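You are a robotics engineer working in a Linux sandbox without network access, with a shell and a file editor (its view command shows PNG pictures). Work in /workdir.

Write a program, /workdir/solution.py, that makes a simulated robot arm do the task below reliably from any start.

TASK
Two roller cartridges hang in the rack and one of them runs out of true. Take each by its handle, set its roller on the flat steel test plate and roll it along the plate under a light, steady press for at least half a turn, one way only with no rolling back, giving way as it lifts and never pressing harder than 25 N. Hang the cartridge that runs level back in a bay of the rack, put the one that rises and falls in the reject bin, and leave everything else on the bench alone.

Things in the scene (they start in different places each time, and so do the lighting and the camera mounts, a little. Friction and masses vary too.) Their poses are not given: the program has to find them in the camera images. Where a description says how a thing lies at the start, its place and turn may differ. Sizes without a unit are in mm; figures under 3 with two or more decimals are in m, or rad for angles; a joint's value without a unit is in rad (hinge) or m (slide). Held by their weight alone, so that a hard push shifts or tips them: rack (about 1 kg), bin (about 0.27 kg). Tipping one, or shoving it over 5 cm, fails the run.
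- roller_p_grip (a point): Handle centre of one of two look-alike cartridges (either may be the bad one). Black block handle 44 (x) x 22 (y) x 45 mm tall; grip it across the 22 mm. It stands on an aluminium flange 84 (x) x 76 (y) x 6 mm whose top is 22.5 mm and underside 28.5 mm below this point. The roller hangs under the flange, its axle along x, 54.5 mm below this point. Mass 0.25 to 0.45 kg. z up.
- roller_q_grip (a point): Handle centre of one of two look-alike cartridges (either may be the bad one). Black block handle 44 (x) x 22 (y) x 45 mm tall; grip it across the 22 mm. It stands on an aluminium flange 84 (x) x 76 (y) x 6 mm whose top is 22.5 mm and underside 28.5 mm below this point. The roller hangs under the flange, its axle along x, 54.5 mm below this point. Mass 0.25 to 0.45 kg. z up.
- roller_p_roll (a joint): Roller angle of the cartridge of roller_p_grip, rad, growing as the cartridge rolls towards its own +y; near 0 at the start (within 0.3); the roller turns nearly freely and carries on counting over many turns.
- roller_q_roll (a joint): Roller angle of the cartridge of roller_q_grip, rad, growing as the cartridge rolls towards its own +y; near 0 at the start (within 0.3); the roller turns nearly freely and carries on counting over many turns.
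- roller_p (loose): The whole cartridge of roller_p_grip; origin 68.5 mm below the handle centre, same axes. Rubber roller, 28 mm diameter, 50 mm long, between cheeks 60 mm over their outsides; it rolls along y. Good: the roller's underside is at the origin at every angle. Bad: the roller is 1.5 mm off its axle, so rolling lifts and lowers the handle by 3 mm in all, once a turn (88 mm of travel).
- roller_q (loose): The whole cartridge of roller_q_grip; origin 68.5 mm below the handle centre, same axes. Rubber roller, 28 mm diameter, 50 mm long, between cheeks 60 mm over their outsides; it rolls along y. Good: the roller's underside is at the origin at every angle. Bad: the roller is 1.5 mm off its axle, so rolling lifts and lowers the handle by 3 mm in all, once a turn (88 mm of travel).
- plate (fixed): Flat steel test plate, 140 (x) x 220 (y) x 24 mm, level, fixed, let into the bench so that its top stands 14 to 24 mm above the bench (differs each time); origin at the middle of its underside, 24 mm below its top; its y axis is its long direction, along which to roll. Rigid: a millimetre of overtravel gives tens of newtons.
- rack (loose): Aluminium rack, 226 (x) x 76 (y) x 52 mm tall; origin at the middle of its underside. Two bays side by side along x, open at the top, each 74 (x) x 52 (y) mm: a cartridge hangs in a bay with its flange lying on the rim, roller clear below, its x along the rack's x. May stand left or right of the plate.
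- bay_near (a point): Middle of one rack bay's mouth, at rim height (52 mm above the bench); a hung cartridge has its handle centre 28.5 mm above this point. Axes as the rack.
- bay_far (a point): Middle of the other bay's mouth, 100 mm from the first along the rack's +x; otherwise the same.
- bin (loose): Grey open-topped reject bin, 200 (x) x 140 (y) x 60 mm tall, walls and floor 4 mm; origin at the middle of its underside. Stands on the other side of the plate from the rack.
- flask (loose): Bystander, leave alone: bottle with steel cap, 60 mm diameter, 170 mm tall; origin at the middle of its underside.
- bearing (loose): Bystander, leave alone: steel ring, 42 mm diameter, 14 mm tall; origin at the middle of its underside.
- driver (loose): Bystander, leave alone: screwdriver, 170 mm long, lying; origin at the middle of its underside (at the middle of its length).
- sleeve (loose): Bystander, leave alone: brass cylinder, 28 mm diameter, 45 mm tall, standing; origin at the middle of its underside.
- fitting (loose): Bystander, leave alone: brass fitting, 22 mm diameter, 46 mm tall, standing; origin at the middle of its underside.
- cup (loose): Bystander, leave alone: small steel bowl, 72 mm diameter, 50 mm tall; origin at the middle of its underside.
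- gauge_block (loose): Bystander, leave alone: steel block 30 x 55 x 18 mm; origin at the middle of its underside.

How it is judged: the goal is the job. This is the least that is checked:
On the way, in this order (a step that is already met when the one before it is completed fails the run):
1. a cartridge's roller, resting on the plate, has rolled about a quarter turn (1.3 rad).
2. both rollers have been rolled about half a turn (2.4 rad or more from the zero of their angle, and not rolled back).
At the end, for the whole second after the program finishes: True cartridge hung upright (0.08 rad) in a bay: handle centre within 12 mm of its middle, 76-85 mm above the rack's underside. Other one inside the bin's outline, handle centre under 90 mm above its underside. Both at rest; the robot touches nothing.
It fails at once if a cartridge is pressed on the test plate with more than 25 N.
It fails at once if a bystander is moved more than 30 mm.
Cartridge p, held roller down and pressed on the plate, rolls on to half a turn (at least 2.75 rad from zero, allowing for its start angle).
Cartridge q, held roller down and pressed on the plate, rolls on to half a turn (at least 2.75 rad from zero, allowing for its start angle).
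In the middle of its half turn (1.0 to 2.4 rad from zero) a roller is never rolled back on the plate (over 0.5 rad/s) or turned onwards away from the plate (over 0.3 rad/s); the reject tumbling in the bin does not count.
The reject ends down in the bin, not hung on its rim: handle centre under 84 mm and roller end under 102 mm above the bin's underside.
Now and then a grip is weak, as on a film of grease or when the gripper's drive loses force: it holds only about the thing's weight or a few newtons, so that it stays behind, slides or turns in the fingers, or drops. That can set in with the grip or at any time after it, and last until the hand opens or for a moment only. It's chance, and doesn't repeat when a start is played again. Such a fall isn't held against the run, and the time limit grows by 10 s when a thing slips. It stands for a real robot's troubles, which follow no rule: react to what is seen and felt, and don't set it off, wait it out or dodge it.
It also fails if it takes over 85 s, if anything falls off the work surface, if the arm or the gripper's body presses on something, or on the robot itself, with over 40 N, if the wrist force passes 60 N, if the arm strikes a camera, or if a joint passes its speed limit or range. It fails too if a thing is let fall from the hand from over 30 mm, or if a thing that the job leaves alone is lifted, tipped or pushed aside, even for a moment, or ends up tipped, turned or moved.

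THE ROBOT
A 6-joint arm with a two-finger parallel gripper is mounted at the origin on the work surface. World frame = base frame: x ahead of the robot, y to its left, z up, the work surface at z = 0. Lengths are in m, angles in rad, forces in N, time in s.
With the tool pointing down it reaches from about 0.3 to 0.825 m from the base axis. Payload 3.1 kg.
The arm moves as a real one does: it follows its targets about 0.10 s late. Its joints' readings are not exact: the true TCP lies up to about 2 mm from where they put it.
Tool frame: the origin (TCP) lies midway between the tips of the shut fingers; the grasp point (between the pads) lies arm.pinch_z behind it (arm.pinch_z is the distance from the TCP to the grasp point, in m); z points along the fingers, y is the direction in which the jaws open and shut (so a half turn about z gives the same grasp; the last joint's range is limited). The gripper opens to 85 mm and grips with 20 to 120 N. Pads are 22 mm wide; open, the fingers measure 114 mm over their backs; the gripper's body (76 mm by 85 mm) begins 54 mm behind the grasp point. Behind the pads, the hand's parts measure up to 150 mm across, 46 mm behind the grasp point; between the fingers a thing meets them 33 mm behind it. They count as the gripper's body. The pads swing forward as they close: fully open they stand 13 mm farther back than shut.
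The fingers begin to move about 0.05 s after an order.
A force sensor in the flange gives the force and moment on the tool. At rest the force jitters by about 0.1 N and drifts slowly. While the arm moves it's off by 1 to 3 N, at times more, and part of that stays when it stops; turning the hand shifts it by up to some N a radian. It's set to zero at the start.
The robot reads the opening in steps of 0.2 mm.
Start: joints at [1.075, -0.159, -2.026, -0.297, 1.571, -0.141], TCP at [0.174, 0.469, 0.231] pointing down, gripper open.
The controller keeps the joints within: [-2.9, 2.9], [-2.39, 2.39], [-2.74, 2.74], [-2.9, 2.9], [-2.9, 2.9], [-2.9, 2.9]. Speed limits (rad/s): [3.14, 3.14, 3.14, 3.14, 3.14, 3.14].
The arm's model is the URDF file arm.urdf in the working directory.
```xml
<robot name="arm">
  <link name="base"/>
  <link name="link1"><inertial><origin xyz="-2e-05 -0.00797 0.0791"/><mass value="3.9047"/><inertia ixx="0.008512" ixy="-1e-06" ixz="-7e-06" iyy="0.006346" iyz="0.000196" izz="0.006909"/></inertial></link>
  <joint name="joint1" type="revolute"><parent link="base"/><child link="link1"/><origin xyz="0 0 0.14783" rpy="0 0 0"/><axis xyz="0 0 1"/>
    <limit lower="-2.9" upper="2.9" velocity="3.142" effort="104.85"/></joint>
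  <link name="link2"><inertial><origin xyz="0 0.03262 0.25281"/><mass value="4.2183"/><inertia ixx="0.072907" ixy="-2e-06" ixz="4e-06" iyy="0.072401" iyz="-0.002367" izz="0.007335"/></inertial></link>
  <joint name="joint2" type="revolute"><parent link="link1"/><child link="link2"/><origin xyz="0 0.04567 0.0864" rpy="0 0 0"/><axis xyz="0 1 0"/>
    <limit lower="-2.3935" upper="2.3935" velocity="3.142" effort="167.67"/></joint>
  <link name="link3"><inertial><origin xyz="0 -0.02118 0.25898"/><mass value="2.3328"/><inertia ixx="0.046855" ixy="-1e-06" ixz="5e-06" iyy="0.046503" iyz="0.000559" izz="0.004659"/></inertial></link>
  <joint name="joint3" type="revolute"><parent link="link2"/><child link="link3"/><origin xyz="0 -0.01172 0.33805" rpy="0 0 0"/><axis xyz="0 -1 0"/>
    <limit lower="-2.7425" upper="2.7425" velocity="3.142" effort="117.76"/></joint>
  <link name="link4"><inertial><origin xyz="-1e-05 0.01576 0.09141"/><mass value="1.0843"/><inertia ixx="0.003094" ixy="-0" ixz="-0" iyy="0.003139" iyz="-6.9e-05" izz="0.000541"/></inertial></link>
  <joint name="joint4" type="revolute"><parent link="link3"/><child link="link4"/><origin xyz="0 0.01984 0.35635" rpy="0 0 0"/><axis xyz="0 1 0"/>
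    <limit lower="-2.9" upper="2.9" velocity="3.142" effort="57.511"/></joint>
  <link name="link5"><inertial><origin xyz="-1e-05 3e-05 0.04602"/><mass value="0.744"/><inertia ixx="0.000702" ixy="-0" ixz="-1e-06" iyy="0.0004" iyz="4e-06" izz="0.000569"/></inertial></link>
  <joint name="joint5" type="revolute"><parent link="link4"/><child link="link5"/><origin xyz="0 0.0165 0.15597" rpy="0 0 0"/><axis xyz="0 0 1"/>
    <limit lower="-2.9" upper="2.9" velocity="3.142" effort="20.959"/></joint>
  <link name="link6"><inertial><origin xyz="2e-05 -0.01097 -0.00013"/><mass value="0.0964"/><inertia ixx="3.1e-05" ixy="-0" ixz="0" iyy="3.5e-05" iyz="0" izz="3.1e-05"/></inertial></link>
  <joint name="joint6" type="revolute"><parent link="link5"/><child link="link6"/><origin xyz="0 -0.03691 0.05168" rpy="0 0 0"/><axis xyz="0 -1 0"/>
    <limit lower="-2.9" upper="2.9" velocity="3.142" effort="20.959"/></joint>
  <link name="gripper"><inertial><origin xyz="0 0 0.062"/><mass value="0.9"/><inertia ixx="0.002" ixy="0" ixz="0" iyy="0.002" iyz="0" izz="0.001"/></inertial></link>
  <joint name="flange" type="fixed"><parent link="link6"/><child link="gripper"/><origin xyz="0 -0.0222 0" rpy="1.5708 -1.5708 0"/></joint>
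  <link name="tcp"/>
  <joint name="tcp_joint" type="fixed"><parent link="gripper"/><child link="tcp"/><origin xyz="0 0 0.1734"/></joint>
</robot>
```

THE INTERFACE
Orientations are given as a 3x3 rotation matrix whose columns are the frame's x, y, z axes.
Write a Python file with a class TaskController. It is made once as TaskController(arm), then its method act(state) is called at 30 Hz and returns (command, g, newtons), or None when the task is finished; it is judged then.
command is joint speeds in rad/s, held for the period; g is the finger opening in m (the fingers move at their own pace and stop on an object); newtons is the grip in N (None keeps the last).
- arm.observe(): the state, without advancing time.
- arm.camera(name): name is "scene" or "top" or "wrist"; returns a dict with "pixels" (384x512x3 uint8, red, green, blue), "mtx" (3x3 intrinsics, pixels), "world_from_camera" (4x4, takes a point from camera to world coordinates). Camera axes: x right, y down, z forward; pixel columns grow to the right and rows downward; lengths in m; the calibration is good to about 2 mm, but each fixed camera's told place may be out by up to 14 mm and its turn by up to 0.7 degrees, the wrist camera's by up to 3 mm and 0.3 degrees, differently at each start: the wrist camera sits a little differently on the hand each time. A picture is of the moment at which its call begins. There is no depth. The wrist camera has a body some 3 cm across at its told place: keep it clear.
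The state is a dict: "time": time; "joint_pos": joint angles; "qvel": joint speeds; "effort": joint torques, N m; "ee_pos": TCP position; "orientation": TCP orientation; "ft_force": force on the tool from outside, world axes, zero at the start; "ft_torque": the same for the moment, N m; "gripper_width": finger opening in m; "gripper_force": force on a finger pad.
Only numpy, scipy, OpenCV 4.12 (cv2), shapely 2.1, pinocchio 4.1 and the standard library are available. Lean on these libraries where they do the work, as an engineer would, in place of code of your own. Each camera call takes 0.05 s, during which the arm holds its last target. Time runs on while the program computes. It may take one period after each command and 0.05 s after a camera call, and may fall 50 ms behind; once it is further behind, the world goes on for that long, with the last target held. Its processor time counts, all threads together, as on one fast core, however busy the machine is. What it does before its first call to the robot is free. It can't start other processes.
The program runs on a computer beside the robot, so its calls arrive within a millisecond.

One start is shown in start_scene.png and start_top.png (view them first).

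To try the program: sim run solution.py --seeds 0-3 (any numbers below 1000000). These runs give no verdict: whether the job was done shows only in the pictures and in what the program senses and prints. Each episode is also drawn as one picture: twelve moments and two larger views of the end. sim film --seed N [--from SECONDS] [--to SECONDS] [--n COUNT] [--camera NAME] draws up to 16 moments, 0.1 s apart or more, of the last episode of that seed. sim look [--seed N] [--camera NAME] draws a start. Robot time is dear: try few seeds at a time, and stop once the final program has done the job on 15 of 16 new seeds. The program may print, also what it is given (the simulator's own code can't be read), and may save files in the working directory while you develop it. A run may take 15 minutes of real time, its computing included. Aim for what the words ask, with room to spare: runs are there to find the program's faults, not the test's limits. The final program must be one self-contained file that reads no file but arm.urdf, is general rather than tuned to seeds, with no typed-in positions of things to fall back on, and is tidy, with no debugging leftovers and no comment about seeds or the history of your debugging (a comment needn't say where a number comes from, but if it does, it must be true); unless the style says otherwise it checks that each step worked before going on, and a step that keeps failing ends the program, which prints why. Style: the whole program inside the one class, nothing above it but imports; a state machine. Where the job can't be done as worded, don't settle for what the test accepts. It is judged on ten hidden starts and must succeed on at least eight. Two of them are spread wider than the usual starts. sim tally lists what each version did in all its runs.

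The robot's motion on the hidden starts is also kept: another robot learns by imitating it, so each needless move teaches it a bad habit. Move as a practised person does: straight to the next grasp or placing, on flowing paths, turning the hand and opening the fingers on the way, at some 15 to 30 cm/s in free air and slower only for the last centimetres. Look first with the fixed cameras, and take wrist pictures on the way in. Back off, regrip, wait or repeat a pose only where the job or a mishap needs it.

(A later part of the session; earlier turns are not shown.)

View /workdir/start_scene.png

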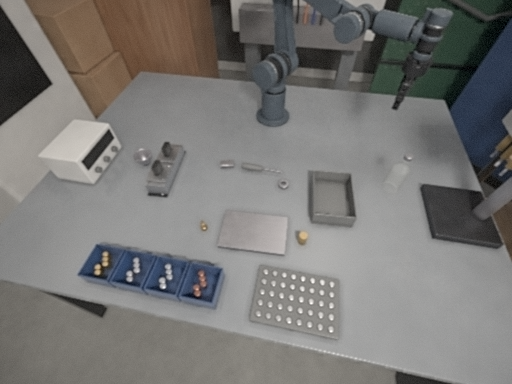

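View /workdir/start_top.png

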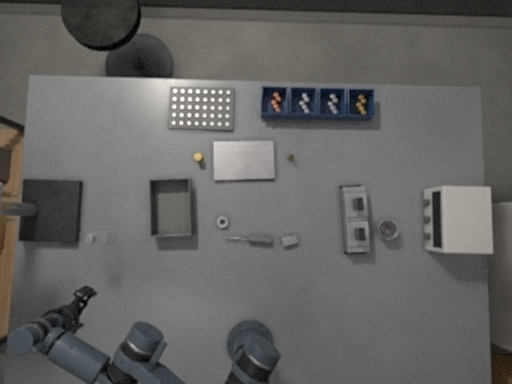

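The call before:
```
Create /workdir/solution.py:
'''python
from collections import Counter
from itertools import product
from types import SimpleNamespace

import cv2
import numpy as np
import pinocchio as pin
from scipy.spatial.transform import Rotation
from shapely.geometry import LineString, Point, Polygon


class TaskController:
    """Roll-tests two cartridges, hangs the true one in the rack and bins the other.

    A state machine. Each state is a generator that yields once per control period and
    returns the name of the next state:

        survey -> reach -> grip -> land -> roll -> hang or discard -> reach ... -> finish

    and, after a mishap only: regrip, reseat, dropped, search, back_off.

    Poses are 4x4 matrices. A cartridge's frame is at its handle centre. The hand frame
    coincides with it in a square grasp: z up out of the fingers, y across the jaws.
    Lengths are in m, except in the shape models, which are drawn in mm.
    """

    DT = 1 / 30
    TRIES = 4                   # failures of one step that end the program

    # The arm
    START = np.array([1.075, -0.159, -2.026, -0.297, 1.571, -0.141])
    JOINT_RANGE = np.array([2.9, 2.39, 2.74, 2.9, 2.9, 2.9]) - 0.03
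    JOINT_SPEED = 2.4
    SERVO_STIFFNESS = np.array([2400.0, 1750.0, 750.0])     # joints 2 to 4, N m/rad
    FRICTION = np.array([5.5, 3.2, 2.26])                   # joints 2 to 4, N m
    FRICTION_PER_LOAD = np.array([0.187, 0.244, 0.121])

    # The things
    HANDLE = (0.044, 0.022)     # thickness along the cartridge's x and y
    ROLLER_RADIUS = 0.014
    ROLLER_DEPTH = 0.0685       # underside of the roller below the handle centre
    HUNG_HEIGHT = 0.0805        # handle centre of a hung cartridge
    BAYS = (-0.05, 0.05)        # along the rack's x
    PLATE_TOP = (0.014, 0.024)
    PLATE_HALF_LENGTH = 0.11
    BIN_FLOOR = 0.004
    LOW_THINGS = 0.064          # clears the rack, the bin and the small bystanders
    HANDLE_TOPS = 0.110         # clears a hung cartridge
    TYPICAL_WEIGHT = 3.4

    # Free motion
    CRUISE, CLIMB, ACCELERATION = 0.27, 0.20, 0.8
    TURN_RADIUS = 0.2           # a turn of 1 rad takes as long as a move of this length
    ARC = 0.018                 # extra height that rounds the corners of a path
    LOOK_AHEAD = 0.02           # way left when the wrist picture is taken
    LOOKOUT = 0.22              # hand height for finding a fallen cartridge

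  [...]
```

```bash
cd /workdir; cat > dev/off.py <<'E'
import os;os.environ['OPENBLAS_NUM_THREADS']='1'
import sys,pickle,time,glob,numpy as np,cv2
sys.path.insert(0,'/workdir')
from solution import TaskController as TC
np.set_printoptions(precision=1,suppress=True,linewidth=170)
class Arm:
    pinch_z=0.0187
    def camera(s,n): return s.shots[n]
    def observe(s): return s.st
def xyy(T): c=TC.coordinates(T);return np.r_[c[:3]*1e3,c[3:]*57.3]
def draw(c,im,v,name,T,k,col):
    P,_=c.visible(v,name,T)
    for p in c.project(v,P@T[:3,:3].T+T[:3,3]): cv2.circle(im,tuple(((p+.5)*k-.5).round().astype(int).tolist()),1,col,-1)
def mont(ims,n,out):
    ims=ims+[ims[0]*0]*(-len(ims)%n);cv2.imwrite(out,np.vstack([np.hstack(ims[i:i+n]) for i in range(0,len(ims),n)]))
E
cat > dev/lay.py <<'E'
from off import *
a=Arm();c=TC(a);ims=[]
for s in range(int(sys.argv[1]),int(sys.argv[2])):
    d=pickle.load(open(f'data/s{s}.pkl','rb'));a.shots=d;a.st=d['state']
    t=time.process_time();v=c.look('top');L=c.find_layout(v,c.look('scene'));t=time.process_time()-t
    im=cv2.resize(v.pixels[:,:,::-1],None,fx=1.3,fy=1.3,interpolation=cv2.INTER_CUBIC)
    if L is None: print(s,'NONE')
    else:
        print(s,round(t,2),*[xyy(T)[[0,1,3]] for T in L])
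        for n,T,col in zip(('rack','plate','bin'),L,((0,0,255),(0,255,0),(255,100,0))): draw(c,im,v,n,T,1.3,col)
    im=im[140:360,130:560].copy();cv2.putText(im,str(s),(5,20),0,.6,(0,255,255));ims.append(im)
mont(ims,4,'pics/r.png')
E
python3 dev/lay.py 0 20
```

View /workdir/pics/r.png

```text
New file created successfully at /workdir/solution.py
```

```text
0 0.3 [ 459.9 -183.2    3.3] [506.7  78.5 -18.9] [520.6 414.3 -10.2]
1 0.28 [ 463.3 -211.1   -2.3] [652.1 -38.1  -1.1] [589.3 220.7   0. ]
2 0.25 [ 429.2 -226.    -7.9] [533.5 -13.6  -2.3] [547.3 223.9  -7.3]
3 0.25 [ 552.  -319.2   -6.1] [572.5 -80.6  13.3] [454.6 282.4   0. ]
4 0.24 [ 585.9 -202.4   -7.9] [552.    3.4  12.9] [451.9 349.9   0. ]
5 0.25 [509.1 215.3  -8.3] [565.2 -49.8  -5. ] [ 615.8 -361.    -3.4]
6 0.25 [529.8 353.4  -2.3] [540.2 -33.6  -2.3] [ 451.9 -260.1    7.7]
7 0.26 [ 582.  -197.4    6.1] [533.9 137.2  12.3] [422.6 389.3  -3.9]
8 0.34 [579.2 221.4  -2.3] [569.4  13.4 -13.3] [ 453.2 -391.8   -4.4]
9 0.31 [611.6 257.1   6.7] [525.3  48.9  -9.4] [ 587.1 -238.2   -7.3]
10 0.29 [ 574.1 -350.1    5.6] [523.2  70.3 -16.1] [610.2 282.2  -3.4]
11 0.26 [416.6 423.6  -6.1] [ 555.8 -105.9  -40. ] [ 538.1 -372.7    0.6]
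12 0.25 [ 593.  -244.7   -6.7] [463.4 -41.4 -33.9] [479.9 214.7   1.1]
13 0.24 [ 573.3 -307.5   -8.9] [572.3 -90.7 -20. ] [556.1 234.3   4.4]
14 0.25 [451.2 233.1   4.4] [642.6  44.6  -5.6] [ 611.9 -196.5   -7.3]
15 0.25 [516.7 358.6  -2.3] [616.3 101.6  22.3] [ 533.6 -319.1    5.4]
16 0.25 [ 466.5 -383.1    5.6] [621.1  22.2  -5.6] [603.3 251.4   3.9]
17 0.25 [537.8 300.4   1.1] [600.7  72.4   1.1] [ 563.2 -217.6    2.7]
18 0.23 [494.2 180.7   1.7] [514.8 -39.5   6.1] [ 614.  -325.3    3.9]
19 0.24 [445.  202.5   1.1] [457.2 -71.9 -15.6] [ 653.4 -235.2   -0.6]
```

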